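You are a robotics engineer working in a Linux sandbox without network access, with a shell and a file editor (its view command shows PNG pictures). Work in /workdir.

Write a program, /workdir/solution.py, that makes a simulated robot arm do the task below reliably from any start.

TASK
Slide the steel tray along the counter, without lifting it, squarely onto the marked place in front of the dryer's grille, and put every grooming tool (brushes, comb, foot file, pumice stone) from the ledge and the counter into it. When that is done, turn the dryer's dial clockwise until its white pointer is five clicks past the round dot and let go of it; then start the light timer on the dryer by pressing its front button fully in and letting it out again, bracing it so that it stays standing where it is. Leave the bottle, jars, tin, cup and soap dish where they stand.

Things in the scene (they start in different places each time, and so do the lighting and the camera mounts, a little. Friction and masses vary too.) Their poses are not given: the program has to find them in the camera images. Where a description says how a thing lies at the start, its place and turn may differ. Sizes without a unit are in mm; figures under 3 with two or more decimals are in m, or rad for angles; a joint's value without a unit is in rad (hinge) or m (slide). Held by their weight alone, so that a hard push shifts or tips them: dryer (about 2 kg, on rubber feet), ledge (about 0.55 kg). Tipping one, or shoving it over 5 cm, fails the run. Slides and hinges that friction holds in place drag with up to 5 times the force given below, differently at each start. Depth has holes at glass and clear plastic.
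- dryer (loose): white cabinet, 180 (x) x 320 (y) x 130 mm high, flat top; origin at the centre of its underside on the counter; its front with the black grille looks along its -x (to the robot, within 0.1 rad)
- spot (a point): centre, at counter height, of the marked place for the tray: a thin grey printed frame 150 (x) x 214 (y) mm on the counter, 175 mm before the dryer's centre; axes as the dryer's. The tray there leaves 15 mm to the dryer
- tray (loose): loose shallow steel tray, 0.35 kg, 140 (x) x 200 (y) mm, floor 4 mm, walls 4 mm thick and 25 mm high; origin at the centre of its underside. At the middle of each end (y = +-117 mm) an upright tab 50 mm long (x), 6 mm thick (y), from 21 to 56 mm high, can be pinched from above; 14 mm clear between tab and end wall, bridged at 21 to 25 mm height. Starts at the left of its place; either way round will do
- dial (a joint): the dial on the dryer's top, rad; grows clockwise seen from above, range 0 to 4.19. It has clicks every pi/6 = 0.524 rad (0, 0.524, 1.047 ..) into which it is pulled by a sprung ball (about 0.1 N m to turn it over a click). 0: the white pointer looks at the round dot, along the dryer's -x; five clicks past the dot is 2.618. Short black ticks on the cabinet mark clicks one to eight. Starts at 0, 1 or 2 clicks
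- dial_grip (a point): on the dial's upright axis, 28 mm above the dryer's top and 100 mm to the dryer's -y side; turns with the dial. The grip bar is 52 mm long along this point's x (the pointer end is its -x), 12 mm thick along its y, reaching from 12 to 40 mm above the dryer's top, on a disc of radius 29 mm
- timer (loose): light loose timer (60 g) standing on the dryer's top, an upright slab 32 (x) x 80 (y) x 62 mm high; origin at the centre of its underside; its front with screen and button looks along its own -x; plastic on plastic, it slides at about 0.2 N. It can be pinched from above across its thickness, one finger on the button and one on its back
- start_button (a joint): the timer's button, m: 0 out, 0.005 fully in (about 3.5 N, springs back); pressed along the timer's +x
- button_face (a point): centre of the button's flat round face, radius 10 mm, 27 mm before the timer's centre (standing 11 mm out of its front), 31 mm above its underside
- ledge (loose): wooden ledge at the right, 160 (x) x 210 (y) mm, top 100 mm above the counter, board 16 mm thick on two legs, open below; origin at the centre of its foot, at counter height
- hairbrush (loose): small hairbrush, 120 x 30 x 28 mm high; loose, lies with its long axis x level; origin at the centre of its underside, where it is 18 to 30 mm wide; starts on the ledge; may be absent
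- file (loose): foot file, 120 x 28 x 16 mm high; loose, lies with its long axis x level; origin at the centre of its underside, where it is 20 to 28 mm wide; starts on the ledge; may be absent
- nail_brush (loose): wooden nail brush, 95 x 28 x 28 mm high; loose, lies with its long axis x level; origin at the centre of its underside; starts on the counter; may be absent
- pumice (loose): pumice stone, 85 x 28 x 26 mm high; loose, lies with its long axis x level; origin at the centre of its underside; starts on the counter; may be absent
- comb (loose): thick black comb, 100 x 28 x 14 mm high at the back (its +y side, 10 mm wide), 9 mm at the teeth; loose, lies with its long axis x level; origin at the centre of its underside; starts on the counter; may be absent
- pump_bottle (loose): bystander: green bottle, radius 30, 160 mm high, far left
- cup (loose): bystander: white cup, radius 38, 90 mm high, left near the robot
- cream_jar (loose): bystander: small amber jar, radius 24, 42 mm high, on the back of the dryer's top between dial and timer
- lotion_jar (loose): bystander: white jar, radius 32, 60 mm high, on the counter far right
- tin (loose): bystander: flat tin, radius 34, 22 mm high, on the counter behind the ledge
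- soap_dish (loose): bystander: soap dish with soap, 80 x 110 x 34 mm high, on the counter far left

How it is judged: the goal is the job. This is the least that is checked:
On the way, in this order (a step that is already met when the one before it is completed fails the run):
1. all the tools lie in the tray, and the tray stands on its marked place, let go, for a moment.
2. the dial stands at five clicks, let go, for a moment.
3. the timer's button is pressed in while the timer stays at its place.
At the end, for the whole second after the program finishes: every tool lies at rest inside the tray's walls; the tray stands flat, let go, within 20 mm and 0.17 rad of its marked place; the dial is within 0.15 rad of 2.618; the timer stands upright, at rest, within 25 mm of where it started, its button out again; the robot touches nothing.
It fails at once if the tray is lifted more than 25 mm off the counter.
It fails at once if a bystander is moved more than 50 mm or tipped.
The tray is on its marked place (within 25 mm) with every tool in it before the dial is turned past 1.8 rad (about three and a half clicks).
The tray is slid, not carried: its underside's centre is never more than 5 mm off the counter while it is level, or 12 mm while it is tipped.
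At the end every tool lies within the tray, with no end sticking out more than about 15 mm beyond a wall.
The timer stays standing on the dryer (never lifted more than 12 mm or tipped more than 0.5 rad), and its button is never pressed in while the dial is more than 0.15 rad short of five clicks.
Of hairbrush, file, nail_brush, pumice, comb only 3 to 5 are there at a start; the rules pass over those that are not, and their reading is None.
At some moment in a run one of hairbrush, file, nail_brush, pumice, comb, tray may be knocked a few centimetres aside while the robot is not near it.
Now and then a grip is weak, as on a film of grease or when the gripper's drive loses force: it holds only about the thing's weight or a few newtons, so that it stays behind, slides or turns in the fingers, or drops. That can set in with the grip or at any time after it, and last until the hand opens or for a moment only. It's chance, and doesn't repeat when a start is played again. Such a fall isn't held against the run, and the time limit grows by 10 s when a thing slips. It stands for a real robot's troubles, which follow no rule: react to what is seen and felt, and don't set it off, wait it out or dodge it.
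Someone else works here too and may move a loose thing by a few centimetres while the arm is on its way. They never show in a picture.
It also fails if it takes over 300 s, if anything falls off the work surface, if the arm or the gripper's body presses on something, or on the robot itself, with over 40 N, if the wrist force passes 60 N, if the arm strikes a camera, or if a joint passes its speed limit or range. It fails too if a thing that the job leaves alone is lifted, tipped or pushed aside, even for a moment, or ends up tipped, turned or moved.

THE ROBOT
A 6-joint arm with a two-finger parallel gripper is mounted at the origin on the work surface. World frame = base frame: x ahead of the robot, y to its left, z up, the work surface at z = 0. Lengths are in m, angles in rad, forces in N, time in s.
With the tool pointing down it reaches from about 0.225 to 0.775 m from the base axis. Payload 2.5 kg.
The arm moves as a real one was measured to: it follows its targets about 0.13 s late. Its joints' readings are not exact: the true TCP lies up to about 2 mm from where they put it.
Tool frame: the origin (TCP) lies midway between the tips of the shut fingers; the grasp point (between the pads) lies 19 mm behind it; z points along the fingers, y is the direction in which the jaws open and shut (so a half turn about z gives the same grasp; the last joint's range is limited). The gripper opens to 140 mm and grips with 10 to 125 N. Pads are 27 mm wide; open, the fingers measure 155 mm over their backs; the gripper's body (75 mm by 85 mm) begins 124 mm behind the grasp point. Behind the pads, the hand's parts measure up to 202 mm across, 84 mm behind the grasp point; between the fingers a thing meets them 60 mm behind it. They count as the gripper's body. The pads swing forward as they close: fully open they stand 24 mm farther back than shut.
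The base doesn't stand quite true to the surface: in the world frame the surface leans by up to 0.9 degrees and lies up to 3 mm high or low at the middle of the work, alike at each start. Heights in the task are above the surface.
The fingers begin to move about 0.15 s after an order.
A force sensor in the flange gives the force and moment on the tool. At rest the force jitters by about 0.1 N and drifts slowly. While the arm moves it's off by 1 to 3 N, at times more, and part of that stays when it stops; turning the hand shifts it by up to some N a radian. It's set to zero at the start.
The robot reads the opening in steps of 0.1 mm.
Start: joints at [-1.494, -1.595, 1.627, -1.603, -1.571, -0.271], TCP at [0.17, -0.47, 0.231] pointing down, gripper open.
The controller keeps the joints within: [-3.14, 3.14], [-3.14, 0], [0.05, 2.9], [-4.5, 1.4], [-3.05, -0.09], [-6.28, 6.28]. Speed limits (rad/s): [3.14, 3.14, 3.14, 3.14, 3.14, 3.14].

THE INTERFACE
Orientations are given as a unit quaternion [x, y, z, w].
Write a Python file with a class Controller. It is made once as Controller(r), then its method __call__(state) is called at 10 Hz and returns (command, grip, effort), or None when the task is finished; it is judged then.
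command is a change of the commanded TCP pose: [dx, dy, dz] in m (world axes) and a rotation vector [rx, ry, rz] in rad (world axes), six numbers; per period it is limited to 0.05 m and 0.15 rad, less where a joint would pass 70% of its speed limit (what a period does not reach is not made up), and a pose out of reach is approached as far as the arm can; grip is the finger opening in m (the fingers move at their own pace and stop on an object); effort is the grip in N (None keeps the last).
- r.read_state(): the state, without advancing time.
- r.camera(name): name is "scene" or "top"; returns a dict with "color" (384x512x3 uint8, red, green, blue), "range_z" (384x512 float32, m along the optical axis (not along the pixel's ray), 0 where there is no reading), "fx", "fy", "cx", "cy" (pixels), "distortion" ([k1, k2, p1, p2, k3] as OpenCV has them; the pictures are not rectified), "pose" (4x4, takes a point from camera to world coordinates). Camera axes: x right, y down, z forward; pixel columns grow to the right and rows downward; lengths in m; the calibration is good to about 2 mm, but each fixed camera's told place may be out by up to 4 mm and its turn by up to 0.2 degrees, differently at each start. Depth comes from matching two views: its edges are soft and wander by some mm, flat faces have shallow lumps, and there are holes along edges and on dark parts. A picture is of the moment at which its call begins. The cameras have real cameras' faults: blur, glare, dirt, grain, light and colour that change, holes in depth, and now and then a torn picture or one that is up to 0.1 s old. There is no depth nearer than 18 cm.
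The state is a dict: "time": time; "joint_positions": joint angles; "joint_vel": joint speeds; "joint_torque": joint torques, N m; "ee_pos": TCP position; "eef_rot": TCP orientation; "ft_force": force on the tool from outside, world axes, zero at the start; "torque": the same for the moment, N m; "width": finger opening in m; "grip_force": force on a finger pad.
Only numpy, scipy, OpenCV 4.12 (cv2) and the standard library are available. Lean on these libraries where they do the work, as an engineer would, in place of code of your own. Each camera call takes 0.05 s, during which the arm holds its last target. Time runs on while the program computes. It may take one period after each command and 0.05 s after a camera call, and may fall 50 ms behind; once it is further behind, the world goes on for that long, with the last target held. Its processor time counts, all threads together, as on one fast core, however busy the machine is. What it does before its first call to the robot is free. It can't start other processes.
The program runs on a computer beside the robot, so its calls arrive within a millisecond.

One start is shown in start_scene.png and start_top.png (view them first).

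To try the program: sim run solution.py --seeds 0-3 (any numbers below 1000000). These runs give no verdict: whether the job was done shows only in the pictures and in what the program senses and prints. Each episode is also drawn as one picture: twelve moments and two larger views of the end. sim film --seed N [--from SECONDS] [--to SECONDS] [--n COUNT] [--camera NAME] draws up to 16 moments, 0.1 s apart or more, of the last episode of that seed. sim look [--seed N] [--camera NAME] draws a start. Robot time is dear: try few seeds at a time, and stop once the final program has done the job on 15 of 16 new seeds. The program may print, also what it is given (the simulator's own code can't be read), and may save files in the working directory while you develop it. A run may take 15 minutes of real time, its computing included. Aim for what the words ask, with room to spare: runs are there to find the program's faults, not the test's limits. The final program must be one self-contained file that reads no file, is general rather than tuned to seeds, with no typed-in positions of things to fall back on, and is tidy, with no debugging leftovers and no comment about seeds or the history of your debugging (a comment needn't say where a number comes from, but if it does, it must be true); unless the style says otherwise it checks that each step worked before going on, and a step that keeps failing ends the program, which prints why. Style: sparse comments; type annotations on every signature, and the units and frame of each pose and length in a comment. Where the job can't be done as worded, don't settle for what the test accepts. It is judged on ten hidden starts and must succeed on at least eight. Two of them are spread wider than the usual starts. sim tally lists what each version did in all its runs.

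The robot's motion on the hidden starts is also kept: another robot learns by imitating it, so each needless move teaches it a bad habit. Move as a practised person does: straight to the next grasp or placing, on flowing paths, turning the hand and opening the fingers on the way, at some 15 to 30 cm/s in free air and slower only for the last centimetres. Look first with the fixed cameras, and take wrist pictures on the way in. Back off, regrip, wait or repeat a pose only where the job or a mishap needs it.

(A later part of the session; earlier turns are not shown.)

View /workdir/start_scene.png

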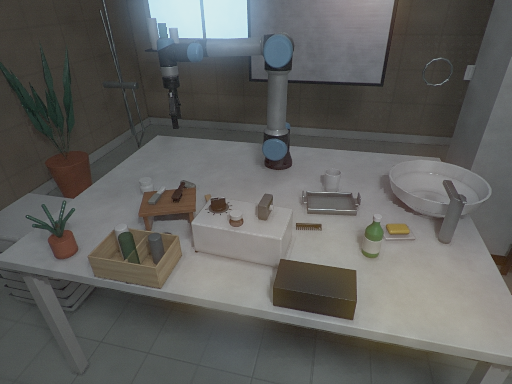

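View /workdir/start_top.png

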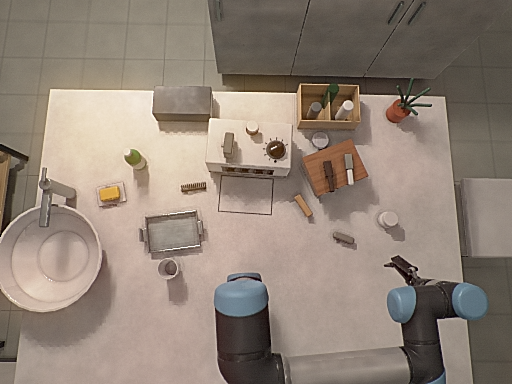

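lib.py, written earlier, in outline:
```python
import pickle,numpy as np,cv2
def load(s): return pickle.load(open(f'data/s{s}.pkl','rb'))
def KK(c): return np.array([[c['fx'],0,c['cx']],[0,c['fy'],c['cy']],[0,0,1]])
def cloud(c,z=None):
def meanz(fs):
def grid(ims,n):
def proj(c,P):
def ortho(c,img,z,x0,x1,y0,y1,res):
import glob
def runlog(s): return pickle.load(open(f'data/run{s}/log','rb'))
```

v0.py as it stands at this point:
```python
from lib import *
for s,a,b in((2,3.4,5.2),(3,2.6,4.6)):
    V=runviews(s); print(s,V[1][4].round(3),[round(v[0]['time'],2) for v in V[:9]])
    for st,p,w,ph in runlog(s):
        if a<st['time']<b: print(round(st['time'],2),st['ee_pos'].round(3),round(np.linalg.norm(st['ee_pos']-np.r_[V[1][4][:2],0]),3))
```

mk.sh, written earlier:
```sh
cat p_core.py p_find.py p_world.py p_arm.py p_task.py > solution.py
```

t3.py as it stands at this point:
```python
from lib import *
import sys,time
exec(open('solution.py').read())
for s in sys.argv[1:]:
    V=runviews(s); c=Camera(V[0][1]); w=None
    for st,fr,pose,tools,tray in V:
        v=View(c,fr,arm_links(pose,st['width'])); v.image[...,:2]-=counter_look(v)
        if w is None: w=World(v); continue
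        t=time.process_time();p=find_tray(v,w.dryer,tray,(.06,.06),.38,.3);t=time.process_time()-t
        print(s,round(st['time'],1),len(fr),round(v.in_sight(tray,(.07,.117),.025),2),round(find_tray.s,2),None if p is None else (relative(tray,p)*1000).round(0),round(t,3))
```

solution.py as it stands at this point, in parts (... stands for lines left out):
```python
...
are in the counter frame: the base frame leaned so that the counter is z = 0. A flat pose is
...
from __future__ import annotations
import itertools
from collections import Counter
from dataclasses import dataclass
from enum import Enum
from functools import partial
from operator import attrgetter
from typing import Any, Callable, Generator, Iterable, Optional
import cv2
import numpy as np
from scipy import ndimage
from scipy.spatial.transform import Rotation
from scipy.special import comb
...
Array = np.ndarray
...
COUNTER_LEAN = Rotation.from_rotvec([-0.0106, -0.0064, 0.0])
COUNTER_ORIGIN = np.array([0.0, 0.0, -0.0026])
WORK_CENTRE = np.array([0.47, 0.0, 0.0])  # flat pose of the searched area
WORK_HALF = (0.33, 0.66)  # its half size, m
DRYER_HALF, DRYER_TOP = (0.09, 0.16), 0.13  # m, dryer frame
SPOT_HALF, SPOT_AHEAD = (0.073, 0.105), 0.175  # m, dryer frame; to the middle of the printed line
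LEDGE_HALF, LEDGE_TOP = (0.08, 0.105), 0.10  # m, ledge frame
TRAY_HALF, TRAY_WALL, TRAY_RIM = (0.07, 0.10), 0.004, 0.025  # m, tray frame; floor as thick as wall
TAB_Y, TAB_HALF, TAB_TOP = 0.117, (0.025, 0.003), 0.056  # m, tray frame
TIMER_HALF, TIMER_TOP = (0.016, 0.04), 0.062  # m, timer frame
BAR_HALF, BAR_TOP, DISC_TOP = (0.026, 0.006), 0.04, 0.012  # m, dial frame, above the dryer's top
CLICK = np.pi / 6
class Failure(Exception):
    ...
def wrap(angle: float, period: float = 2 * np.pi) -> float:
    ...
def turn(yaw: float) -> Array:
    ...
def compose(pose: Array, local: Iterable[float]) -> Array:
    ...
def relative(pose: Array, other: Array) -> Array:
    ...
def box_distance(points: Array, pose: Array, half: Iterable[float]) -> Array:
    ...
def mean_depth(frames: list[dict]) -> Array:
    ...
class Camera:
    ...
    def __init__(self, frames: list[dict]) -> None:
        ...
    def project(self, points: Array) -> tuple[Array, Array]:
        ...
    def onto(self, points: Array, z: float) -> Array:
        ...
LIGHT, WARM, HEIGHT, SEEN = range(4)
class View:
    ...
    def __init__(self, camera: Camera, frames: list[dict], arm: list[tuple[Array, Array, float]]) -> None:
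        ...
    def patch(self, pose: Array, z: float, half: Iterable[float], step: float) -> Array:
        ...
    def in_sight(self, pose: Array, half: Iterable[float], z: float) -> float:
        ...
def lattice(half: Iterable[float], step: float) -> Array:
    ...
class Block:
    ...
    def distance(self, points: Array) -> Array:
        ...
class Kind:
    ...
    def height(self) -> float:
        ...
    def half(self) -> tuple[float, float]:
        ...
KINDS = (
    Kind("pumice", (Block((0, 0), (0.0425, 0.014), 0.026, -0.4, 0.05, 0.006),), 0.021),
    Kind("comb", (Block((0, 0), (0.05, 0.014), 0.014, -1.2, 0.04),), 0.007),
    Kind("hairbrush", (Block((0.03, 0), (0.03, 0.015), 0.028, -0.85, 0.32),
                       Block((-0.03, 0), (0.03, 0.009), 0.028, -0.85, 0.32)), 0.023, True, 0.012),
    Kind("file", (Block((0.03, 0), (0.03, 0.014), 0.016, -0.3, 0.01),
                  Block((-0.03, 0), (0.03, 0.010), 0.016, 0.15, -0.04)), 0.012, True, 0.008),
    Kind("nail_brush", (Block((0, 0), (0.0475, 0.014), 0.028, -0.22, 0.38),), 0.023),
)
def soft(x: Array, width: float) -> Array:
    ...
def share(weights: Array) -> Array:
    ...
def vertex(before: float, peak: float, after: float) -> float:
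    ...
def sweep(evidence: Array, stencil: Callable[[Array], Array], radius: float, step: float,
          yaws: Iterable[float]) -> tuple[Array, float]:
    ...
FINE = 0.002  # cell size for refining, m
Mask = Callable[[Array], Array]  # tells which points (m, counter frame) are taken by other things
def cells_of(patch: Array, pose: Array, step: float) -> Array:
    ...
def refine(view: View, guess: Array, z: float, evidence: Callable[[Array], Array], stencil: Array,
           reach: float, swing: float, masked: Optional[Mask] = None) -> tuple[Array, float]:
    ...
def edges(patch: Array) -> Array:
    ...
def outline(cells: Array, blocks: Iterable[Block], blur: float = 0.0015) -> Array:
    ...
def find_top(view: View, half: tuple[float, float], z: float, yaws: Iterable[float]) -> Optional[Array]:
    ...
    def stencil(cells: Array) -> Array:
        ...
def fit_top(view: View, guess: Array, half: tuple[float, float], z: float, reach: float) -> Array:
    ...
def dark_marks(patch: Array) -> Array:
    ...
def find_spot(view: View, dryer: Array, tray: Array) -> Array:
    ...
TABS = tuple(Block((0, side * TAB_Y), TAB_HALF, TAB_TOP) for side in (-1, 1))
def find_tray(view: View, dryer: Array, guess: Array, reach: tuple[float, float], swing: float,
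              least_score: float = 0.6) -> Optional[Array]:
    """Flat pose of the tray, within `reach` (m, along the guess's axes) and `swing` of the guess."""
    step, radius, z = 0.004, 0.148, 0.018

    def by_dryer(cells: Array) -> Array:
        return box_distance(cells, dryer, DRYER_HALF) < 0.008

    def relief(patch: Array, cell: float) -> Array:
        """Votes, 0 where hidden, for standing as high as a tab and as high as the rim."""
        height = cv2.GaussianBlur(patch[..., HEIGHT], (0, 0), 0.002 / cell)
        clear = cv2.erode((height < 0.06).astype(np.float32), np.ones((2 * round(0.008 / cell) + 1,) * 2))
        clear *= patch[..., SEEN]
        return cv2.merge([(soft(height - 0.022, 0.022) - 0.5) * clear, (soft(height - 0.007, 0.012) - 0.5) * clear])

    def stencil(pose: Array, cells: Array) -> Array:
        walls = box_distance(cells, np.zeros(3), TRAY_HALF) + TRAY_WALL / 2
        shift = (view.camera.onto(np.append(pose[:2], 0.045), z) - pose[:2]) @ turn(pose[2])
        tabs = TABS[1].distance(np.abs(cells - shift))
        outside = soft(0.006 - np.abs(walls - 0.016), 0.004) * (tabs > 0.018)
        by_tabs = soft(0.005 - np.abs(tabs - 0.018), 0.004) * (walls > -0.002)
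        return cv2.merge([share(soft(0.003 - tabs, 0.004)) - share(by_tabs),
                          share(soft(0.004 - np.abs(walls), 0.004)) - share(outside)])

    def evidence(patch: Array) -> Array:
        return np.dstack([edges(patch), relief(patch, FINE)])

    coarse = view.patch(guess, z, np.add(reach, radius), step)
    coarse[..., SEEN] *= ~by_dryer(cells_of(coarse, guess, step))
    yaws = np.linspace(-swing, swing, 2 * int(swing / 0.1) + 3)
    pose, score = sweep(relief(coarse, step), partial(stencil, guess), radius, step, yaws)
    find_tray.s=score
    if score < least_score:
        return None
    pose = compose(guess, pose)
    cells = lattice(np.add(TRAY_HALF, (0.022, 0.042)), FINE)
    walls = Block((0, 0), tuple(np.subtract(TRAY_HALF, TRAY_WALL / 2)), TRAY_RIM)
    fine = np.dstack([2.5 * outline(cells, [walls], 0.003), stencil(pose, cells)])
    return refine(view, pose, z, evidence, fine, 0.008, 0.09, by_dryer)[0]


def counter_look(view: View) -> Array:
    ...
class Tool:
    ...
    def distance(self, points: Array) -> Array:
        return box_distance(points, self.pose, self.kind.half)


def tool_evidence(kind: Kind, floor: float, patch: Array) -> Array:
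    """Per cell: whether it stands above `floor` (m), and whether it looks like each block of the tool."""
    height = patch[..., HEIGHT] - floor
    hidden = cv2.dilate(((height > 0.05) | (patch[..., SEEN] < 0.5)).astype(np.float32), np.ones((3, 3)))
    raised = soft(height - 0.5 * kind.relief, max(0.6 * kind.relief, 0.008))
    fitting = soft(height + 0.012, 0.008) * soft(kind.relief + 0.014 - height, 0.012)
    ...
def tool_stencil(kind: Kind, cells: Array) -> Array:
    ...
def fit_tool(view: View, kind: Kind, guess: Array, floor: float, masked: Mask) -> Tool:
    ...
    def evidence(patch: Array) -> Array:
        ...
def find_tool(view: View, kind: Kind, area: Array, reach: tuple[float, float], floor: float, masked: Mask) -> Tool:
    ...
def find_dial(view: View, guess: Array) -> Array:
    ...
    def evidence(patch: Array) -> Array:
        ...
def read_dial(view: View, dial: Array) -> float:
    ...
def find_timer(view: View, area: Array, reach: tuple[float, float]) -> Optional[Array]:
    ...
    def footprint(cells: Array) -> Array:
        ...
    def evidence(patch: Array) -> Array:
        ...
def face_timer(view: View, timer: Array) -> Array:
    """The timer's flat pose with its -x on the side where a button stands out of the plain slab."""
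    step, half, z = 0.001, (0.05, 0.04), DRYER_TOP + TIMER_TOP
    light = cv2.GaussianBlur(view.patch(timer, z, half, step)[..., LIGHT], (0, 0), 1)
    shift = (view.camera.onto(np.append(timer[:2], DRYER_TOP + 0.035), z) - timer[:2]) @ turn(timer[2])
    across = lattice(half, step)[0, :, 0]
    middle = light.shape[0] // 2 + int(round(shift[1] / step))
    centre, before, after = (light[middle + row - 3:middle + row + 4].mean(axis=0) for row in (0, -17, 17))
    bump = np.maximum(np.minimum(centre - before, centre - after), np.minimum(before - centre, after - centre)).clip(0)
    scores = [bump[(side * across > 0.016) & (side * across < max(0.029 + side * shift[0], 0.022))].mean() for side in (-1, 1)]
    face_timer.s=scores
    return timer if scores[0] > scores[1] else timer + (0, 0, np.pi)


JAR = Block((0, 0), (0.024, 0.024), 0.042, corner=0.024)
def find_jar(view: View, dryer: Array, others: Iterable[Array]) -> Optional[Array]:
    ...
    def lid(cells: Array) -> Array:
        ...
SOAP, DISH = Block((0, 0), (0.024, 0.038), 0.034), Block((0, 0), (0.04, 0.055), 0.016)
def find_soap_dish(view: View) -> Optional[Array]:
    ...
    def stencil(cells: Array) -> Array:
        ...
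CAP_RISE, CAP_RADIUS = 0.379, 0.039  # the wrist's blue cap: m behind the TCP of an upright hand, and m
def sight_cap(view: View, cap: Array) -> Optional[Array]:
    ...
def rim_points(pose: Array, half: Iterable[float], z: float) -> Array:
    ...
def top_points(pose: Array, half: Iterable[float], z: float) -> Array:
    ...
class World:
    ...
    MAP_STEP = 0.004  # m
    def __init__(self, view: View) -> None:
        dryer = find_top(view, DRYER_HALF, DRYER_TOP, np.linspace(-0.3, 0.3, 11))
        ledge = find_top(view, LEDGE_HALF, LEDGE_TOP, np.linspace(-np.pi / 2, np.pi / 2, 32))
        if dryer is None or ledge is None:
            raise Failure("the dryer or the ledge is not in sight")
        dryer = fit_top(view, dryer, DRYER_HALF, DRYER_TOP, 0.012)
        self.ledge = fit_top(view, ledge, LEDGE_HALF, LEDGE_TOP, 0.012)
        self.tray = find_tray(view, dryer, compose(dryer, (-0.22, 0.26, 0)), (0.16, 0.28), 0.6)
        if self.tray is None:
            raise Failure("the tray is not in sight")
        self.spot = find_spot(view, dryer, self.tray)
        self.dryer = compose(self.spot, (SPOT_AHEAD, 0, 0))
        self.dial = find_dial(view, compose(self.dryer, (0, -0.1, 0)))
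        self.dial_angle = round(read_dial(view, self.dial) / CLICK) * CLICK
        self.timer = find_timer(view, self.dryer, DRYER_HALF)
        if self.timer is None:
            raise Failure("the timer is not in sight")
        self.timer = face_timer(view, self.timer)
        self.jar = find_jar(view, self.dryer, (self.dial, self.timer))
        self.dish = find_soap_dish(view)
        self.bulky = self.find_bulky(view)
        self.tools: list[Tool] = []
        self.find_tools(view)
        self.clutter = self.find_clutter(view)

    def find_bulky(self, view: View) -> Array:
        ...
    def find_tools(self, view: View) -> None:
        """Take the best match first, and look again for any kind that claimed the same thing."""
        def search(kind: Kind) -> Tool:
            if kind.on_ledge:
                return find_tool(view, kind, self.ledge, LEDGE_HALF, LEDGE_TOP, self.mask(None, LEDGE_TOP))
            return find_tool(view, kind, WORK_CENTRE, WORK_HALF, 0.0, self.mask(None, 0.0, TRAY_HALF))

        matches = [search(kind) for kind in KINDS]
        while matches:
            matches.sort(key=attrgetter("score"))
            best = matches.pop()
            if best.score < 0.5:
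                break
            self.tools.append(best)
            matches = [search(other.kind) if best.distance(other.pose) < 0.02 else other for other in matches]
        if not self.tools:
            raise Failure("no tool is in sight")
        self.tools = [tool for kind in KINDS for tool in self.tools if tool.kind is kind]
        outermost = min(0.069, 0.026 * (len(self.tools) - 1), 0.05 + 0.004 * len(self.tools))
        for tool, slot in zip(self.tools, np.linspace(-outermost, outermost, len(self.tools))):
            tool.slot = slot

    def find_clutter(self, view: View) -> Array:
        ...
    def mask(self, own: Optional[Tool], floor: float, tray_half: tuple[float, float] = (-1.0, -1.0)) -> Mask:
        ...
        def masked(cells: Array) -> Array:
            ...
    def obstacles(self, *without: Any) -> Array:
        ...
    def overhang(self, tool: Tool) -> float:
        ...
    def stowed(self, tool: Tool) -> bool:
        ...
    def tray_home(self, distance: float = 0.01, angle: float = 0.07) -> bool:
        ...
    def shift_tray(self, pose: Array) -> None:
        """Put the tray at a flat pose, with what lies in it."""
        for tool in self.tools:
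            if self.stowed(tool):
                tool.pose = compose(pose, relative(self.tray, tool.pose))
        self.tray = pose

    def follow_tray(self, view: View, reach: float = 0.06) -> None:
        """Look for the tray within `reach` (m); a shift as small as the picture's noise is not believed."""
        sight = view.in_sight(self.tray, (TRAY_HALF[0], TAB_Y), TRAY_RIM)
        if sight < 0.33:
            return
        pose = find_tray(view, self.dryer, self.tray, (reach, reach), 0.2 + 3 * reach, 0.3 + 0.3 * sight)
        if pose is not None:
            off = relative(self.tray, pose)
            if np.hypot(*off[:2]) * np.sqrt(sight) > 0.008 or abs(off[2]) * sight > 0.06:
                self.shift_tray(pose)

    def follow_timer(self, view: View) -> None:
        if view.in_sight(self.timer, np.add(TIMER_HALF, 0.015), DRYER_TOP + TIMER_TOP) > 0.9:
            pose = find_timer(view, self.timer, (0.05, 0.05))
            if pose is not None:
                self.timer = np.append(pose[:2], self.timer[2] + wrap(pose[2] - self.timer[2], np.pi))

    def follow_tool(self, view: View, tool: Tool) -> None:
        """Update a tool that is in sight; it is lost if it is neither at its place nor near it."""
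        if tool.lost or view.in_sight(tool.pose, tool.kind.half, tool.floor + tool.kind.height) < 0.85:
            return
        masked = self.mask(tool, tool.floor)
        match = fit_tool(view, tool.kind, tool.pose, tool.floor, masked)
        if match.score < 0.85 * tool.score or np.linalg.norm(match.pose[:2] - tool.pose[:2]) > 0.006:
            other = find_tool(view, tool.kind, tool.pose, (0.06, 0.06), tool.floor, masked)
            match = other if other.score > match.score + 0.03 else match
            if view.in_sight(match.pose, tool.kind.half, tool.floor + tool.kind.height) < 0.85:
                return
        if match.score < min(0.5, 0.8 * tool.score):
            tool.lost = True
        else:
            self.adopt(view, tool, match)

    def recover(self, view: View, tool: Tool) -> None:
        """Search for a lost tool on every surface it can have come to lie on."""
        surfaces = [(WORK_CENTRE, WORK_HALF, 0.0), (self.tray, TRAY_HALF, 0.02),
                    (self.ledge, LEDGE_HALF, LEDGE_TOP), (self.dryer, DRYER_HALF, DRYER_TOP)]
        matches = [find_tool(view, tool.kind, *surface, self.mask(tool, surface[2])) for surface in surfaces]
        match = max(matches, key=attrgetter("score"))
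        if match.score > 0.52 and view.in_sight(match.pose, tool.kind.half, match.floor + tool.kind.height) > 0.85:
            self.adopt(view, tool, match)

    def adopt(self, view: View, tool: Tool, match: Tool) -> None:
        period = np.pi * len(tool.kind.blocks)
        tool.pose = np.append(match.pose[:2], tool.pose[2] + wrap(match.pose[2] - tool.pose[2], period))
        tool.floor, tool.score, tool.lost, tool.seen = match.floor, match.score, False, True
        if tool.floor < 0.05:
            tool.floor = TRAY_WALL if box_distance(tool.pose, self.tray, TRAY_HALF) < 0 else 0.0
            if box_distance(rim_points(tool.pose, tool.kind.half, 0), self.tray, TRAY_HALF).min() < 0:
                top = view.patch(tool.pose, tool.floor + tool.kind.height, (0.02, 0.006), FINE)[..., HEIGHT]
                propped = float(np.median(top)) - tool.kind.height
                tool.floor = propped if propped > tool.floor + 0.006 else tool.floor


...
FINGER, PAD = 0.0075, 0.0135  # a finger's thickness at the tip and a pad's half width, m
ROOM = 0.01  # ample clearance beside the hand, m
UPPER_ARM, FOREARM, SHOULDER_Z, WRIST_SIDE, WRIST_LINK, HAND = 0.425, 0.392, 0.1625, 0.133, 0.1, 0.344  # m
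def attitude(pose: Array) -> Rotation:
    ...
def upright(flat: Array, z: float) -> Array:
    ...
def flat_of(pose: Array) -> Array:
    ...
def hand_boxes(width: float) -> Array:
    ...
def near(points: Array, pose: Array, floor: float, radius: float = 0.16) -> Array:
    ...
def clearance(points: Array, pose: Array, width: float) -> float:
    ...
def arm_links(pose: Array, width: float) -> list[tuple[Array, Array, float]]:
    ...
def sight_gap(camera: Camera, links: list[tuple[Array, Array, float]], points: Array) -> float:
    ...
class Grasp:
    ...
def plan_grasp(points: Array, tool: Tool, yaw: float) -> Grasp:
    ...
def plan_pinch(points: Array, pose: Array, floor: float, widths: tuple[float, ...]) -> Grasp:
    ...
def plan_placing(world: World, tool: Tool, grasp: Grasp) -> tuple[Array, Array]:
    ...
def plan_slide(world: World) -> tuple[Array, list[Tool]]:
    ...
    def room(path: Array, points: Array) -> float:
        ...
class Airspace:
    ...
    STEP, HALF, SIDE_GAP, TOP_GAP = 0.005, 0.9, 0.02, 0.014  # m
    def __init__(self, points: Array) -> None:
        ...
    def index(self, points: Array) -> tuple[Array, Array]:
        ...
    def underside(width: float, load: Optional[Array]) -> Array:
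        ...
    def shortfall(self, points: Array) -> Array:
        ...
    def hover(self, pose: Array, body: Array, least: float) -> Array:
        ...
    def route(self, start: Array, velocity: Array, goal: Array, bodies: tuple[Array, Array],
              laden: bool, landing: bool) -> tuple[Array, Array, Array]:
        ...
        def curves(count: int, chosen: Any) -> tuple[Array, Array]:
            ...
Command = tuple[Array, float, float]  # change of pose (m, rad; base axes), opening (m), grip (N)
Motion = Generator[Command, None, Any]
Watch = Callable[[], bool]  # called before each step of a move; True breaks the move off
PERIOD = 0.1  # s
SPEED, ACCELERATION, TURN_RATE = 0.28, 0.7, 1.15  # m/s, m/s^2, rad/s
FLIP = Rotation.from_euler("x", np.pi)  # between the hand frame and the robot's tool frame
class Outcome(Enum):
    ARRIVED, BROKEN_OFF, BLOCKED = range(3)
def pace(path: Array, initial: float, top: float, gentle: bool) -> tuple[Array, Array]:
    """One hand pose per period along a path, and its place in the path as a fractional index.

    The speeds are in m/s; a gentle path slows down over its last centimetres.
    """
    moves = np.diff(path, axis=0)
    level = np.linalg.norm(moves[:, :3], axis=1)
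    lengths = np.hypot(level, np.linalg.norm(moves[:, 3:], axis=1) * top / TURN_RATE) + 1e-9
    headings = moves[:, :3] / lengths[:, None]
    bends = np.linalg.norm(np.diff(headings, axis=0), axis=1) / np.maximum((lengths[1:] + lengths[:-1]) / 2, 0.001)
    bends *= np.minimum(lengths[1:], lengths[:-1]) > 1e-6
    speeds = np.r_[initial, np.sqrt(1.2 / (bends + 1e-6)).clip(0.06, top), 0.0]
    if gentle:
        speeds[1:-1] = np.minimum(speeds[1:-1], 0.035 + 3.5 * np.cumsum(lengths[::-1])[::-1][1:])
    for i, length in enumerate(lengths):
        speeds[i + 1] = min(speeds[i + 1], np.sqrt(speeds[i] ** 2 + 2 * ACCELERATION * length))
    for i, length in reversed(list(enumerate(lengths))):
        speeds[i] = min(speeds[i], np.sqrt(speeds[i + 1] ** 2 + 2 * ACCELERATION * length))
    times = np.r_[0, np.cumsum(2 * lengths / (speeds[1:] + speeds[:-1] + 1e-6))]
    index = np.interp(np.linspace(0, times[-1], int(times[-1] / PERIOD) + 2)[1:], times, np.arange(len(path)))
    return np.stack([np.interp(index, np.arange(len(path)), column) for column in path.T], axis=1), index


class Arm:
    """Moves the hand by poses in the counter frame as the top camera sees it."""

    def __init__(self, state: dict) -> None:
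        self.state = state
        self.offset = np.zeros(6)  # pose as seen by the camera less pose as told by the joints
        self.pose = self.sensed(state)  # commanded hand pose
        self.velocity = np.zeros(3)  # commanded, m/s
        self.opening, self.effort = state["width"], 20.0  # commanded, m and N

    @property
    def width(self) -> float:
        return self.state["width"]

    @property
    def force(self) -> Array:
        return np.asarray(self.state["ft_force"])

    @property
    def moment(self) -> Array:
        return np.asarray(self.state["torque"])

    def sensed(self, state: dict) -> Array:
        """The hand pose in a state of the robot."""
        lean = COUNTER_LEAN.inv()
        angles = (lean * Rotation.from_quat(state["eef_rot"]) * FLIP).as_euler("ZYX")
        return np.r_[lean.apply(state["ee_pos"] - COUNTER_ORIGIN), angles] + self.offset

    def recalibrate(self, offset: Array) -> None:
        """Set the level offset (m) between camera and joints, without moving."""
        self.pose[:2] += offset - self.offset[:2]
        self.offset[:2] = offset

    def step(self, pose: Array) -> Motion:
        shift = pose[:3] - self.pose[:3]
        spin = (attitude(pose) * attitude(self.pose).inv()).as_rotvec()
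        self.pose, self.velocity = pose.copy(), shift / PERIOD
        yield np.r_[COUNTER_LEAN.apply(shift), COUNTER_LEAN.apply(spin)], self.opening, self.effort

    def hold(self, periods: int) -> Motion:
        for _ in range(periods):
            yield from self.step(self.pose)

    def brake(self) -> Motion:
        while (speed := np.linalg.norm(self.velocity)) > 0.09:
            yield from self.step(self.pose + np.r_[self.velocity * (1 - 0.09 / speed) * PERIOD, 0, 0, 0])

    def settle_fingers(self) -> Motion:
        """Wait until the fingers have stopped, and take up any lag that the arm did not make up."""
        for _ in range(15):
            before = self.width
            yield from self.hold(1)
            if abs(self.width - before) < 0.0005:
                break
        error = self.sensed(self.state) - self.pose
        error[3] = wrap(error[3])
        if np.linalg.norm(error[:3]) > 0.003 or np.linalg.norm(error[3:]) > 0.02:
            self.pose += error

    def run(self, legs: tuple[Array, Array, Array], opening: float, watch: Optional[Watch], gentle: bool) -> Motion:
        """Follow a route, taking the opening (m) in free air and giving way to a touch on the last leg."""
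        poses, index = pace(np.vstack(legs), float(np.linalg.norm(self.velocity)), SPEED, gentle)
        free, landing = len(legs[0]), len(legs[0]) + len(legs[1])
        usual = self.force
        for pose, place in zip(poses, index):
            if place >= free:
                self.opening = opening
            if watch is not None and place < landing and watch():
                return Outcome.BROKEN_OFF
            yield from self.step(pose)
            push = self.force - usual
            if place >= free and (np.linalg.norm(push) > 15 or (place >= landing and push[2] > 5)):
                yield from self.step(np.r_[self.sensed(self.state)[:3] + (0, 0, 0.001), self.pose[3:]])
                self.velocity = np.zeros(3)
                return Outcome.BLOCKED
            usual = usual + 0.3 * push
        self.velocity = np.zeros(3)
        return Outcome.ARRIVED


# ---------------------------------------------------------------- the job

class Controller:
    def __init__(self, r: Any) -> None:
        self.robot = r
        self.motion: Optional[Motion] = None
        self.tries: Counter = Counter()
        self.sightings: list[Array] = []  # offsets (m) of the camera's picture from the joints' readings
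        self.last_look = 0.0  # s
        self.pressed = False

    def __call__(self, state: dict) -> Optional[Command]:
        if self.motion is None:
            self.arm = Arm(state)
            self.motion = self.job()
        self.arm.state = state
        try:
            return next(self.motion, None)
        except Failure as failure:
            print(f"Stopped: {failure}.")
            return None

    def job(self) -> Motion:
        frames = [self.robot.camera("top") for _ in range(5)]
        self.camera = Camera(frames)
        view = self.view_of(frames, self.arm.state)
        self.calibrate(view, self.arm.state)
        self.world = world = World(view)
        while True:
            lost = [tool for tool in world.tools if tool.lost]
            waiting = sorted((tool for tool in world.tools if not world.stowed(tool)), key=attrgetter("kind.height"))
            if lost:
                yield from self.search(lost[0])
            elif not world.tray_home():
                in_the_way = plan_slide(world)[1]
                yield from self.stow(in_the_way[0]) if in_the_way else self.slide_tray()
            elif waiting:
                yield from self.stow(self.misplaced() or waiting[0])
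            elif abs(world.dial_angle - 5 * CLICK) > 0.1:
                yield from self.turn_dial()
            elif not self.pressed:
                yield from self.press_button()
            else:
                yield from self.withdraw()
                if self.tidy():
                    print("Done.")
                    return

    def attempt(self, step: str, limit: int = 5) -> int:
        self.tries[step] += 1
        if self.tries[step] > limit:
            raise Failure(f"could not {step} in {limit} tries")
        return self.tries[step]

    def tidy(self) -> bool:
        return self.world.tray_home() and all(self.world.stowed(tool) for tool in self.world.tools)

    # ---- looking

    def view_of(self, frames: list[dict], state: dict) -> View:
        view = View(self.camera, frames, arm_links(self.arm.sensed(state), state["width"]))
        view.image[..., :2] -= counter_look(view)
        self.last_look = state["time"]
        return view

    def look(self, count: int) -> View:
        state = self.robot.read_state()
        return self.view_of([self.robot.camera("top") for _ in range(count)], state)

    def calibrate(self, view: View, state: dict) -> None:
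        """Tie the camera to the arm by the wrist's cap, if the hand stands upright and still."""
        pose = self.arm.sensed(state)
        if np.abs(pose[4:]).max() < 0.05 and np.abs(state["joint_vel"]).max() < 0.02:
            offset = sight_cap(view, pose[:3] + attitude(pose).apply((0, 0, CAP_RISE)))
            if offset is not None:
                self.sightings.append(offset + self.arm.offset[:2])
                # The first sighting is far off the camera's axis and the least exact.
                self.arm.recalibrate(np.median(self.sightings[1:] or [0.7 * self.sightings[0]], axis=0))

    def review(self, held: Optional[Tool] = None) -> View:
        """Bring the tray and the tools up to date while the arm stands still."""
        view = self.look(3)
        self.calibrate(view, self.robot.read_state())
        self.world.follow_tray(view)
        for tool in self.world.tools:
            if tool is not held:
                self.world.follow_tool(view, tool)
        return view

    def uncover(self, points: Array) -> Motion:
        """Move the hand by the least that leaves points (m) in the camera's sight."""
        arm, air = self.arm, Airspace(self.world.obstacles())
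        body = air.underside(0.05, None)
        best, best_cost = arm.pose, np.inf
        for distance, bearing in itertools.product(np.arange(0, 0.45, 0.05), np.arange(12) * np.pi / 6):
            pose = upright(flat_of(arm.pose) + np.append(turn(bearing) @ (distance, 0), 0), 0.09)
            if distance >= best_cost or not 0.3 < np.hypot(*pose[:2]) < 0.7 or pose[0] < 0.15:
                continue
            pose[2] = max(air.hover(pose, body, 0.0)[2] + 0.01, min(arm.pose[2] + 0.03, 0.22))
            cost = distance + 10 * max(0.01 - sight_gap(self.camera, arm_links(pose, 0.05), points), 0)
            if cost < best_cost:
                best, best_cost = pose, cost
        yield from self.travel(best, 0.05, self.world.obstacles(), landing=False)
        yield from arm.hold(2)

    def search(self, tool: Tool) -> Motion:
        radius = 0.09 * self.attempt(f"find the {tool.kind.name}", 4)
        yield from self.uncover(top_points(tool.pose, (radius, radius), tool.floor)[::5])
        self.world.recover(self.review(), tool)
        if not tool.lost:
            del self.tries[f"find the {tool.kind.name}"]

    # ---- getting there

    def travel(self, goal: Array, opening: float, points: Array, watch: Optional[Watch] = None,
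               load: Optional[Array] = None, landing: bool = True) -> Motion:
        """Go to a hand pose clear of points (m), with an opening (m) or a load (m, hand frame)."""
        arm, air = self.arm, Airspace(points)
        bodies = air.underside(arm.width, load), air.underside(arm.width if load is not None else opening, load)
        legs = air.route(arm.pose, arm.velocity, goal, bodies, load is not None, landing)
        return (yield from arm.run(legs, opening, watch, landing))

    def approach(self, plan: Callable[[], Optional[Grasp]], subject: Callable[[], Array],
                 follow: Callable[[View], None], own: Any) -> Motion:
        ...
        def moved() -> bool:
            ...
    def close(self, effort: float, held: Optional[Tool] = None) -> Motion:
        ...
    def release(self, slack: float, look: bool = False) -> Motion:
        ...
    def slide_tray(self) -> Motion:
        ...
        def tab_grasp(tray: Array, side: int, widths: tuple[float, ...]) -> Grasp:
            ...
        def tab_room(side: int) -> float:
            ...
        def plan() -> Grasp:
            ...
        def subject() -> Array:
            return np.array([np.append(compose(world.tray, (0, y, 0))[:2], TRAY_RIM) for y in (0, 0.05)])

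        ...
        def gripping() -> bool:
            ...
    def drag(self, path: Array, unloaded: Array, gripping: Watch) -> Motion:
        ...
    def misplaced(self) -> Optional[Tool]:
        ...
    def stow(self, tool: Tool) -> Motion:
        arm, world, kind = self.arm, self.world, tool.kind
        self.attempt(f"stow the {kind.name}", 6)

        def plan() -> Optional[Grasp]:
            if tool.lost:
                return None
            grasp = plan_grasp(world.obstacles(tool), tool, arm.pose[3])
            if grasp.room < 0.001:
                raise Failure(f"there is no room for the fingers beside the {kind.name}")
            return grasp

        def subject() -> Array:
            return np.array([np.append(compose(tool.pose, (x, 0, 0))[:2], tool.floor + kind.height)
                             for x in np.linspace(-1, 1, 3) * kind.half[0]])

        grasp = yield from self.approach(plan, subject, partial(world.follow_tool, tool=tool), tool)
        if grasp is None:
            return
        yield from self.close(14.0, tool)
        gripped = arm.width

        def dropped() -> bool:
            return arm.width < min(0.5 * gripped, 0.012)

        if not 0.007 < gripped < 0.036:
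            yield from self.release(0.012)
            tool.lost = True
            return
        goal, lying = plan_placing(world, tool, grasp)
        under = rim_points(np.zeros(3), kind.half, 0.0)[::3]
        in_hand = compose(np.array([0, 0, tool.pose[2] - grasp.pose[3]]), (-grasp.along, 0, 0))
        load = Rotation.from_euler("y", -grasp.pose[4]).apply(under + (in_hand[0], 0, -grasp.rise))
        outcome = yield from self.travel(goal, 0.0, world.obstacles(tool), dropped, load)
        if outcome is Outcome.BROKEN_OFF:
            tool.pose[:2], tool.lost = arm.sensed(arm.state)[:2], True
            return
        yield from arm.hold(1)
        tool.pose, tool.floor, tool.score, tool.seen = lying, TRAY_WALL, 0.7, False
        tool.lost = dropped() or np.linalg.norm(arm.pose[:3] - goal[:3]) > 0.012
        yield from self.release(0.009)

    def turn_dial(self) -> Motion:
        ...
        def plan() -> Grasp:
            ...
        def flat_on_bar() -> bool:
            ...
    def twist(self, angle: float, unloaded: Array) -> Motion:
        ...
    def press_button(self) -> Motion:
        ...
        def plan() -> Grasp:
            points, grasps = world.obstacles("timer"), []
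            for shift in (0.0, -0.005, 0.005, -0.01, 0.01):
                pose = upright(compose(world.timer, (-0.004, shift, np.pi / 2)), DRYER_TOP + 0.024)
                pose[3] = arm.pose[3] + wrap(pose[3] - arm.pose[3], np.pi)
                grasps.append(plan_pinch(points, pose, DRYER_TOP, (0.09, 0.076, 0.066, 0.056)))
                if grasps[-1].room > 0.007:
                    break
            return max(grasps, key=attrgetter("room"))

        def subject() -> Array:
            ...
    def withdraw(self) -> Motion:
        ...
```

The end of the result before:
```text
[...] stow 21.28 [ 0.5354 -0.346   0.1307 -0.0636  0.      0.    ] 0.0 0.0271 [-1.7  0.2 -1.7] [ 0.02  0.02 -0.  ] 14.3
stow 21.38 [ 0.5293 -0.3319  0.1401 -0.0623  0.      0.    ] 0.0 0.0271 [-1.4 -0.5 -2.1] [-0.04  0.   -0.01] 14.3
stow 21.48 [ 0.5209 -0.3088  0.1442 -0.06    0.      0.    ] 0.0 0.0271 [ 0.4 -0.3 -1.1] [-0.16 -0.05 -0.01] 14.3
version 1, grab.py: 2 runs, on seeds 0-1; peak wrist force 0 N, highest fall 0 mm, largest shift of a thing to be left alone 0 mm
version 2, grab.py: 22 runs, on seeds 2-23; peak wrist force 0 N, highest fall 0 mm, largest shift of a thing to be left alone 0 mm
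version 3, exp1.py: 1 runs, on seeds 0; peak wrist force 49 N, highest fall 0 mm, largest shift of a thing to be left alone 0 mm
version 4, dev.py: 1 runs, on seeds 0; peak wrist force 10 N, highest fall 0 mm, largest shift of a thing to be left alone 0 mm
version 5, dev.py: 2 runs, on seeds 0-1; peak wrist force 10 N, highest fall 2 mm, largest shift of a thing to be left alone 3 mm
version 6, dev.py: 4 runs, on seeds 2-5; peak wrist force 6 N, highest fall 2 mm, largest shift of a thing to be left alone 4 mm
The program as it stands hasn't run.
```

```bash
cd /workdir; cat > v3.py <<'E'
from lib import *
import sys
exec(open('solution.py').read())
o=[]
for s in sys.argv[1:]:
    V=runviews(s); c=Camera(V[0][1]); vs=[]
    for st,fr,pose,tools,tray in (V[0],V[-1]):
        v=View(c,fr,arm_links(pose,st['width'])); v.image[...,:2]-=counter_look(v); vs.append(v)
    w=World(vs[0]); t=find_timer(v,w.timer,(.03,.03))
    print(s,'timer',None if t is None else (relative(w.timer,t)*1000).round(1),'ledge',(relative(w.ledge,fit_top(v,w.ledge,LEDGE_HALF,.1,.01))*1000).round(1))
    o.append(np.clip(128+(vs[1].image[...,0]-vs[0].image[...,0])*150,0,255).astype(np.uint8)[80:300,80:440])
cv2.imwrite('a.png',cv2.resize(grid(o,2),None,fx=2.5,fy=2.5))
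E
python3 v3.py 0 1 2 5
```

View /workdir/a.png

```text
0 timer [ 2.7 -0.2 22.9] ledge [-0.3 -1.7  3.3]
1 timer [ 0.8 -0.3 10.9] ledge [ 0.1 -0.  -6.9]
2 timer None ledge [0.7 0.4 2.3]
5 timer None ledge [-0.   0.1  0.3]
```

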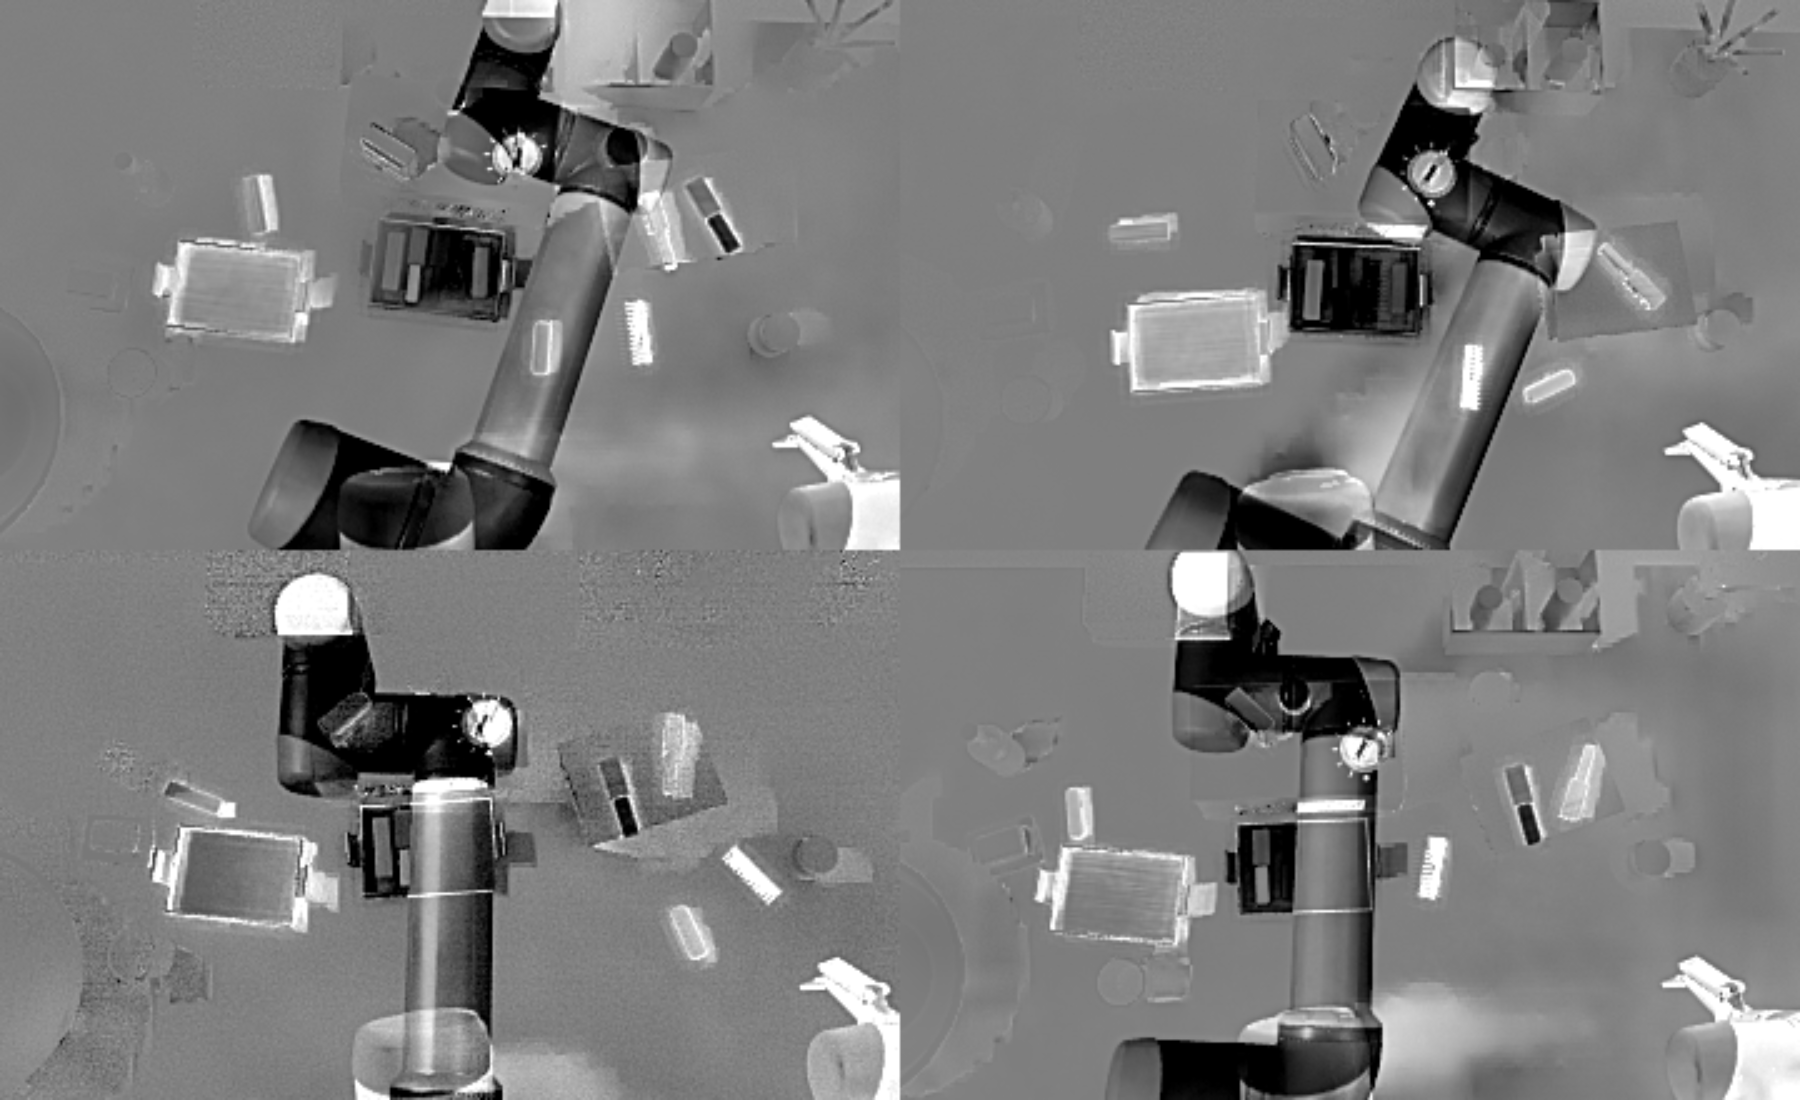

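```bash
cd /workdir; cat > ed.py <<'E'
class F:
    def __init__(s,n): s.n=f'p_{n}.py'; s.s=open(s.n).read()
    def __enter__(s): return s
    def __exit__(s,t,*a):
        if t is None: open(s.n,'w').write(s.s)
    def sub(s,a,b):
        assert a in s.s,a
        s.s=s.s.replace(a,b)
    def span(s,a,b,new):
        i=s.s.index(a);j=s.s.index(b,i); s.s=s.s[:i]+new+s.s[j:]
E
python3 - <<'E'
from ed import F
with F('find') as f:
    f.sub('''              least_score: float = 0.6) -> Optional[Array]:
    """Flat pose of the tray, within `reach` (m, along the guess's axes) and `swing` of the guess."""''','''              least_score: float) -> Optional[Array]:
    """Flat pose of the tray, within `reach` (m, along the guess's axes) and `swing` of the guess.

    The guess itself is returned unless another pose fits clearly better.
    """''')
    f.span("    pose, score = sweep(relief(coarse","    pose = compose(guess, pose)\n    cells = lattice(np.add(TRAY",'''    votes = relief(coarse, step)
    pose, score = sweep(votes, partial(stencil, guess), radius, step, yaws)
    if score < least_score:
        return None
    cols, rows = np.round(np.divide(reach, step)).astype(int) - 1
    find_tray.s=score,sweep(votes[rows:-rows, cols:-cols], partial(stencil, guess), radius, step, [0.0])[1]
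    if score < sweep(votes[rows:-rows, cols:-cols], partial(stencil, guess), radius, step, [0.0])[1] + 0.15:
        return guess
''')
    f.span("    centre, before, after = (light","    face_timer.s",'''    before, after = (light[middle + row - 3:middle + row + 4].mean(axis=0) for row in (-18, 18))
    centre = light[middle - 10:middle + 11]
    bump = np.maximum(centre - np.maximum(before, after), np.minimum(before, after) - centre).clip(0)
    scores = [np.mean(bump[:, (side * across > 0.018) & (side * across < max(0.029 + side * shift[0], 0.023))] ** 2)
              for side in (-1, 1)]
''')
with F('world') as f:
    f.sub("(0.16, 0.28), 0.6)","(0.16, 0.28), 0.6, 0.6)")
    f.span("    def follow_tray","    def follow_timer",'''    def follow_tray(self, view: View, reach: float = 0.06) -> None:
        """Update the tray, within `reach` (m) of where it was, if enough of it is in sight."""
        sight = view.in_sight(self.tray, (TRAY_HALF[0], TAB_Y), TRAY_RIM)
        if sight > 0.33:
            pose = find_tray(view, self.dryer, self.tray, (reach, reach), 0.2 + 3 * reach, 0.3 + 0.3 * sight)
            if pose is not None:
                self.shift_tray(pose)

''')
    f.span("    def follow_tool","    def adopt",'''    def follow_tool(self, view: View, tool: Tool) -> None:
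        """Update a tool that is in sight; it is lost if it is neither at its place nor near it."""
        if tool.lost or not tool.in_sight(view):
            return
        masked = self.mask(tool, tool.floor)
        match = fit_tool(view, tool.kind, tool.pose, tool.floor, masked)
        if match.score < 0.85 * tool.score or match.apart_from(tool):
            other = find_tool(view, tool.kind, tool.pose, (0.06, 0.06), tool.floor, masked)
            if other.score > max(match.score + 0.05, self.least_score(other)):
                match = other
            if not match.in_sight(view):
                return
        if match.score < min(0.45 if self.stowed(tool) else 0.5, 0.8 * tool.score):
            tool.lost = True
        elif match.score > (self.least_score(match) if match.apart_from(tool) else tool.score if tool.seen else 0):
            self.adopt(view, tool, match)
        tool.seen = True

    def least_score(self, match: Tool) -> float:
        """What it takes to believe a match at a new place; the tray mirrors things and misleads."""
        return 0.64 if box_distance(match.pose, self.tray, TRAY_HALF) < 0.01 else 0.52

    def recover(self, view: View, tool: Tool) -> None:
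        """Search for a lost tool on every surface it can have come to lie on."""
        surfaces = [(WORK_CENTRE, WORK_HALF, 0.0), (self.tray, TRAY_HALF, 0.02),
                    (self.ledge, LEDGE_HALF, LEDGE_TOP), (self.dryer, DRYER_HALF, DRYER_TOP)]
        matches = [find_tool(view, tool.kind, *surface, self.mask(tool, surface[2])) for surface in surfaces]
        matches = [match for match in matches if match.score > self.least_score(match) and match.in_sight(view)]
        if matches:
            self.adopt(view, tool, max(matches, key=attrgetter("score")))

''')
with F('find') as f:
    f.sub('''        return box_distance(points, self.pose, self.kind.half)
''','''        return box_distance(points, self.pose, self.kind.half)

    def in_sight(self, view: View) -> bool:
        return view.in_sight(self.pose, self.kind.half, self.floor + self.kind.height) > 0.85

    def apart_from(self, other: Tool) -> bool:
        x, y, yaw = relative(self.pose, other.pose)
        return bool(np.hypot(x, y) > 0.006 or abs(wrap(yaw, np.pi)) > 0.12)
''')
with F('task') as f:
    f.sub("for y in (0, 0.05)])","for y in (0.06, 0.11)])")
    f.sub("(-0.004, shift, np.pi / 2)","(-0.005, shift, np.pi / 2)")
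    f.span("    def search(","    # ---- getting",'''    def search(self, tool: Tool) -> Motion:
        world, step = self.world, f"find the {tool.kind.name}"
        tries = self.attempt(step, 4)
        yield from self.uncover(top_points(tool.pose, (0.09 * tries, 0.09 * tries), tool.floor)[::5])
        world.recover(self.review(), tool)
        if tool.lost and tries == 2 and box_distance(tool.pose, world.tray, TRAY_HALF) < -0.015:
            print(f"The {tool.kind.name} fell over the tray and is nowhere else; taking it to lie among the others.")
            tool.pose, tool.floor = compose(world.tray, (0, tool.slot, 0)), TRAY_WALL
            tool.score, tool.lost, tool.seen = 0.0, False, True
        if not tool.lost:
            del self.tries[step]

''')
    f.sub('''        yield from self.close(14.0, tool)
        gripped = arm.width
''','''        stowed = [other for other in world.tools if other is not tool and world.stowed(other)]
        yield from self.close(14.0, tool)
        gripped = arm.width
''')
    f.sub('''        goal, lying = plan_placing''','''        if not all(map(world.stowed, stowed)):  # set that right while there is still room beside it
            yield from self.release(0.012)
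            return
        goal, lying = plan_placing''')
    f.sub('''            waiting = sorted((tool for tool in world.tools if not world.stowed(tool)), key=attrgetter("kind.height"))
''','''            waiting = sorted((tool for tool in world.tools if not world.stowed(tool)), key=self.precedence)
''')
    f.sub('''    def tidy(self)''','''    def precedence(self, tool: Tool) -> tuple[bool, float]:
        """First what lies across the tray's wall, then low tools before tall ones."""
        return bool(box_distance(tool.pose, self.world.tray, TRAY_HALF) > 0), tool.kind.height

    def tidy(self)''')
E
sh mk.sh; cat > v0.py <<'E'
from lib import *
exec(open('solution.py').read())
B=[]
for s in range(24):
    d=load(s); c=Camera(d['top']); v=View(c,d['top'],[]); v.image[...,:2]-=counter_look(v); w=World(v)
    print(s,np.round(np.sqrt(sorted(face_timer.s)),3),end=' | ')
    B.append(np.clip((v.patch(w.timer,.192,(.08,.08),.0007)[...,0]+1.5)*130,0,255).astype(np.uint8))
cv2.imwrite('b.png',grid(B,8))
E
python3 v0.py; echo; sed -i 's/round(find_tray.s,2)/np.round(find_tray.s,2)/' t3.py; python3 t3.py 0 1 2 3 4 5 | awk '$4>0.33' | grep -v '\[0. 0. 0.\]'
```

View /workdir/b.png

```text
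0 [0.003 0.198] | 1 [0.024 0.243] | 2 [0.015 0.174] | 3 [0.006 0.332] | 4 [0.047 0.266] | 5 [0.005 0.15 ] | 6 [0.014 0.095] | 7 [0.001 0.161] | 8 [0.    0.259] | 9 [0.002 0.214] | 10 [0.02  0.096] | 11 [0.013 0.257] | 12 [0.005 0.13 ] | 13 [0.074 0.118] | 14 [0.008 0.398] | 15 [0.014 0.167] | 16 [0.011 0.197] | 17 [0.009 0.092] | 18 [0.014 0.069] | 19 [0.007 0.147] | 20 [0.031 0.329] | 21 [0.005 0.286] | 22 [0.019 0.297] | 23 [0.01  0.146] | 
2 5.1 3 0.37 [0.71 0.51] [18. -7. -5.] 0.065
3 3.7 1 0.63 [0.71 0.14] [-14.  21.  -6.] 0.048
3 39.1 3 1.0 [1.33 0.  ] [-13.  39.  10.] 0.049
```

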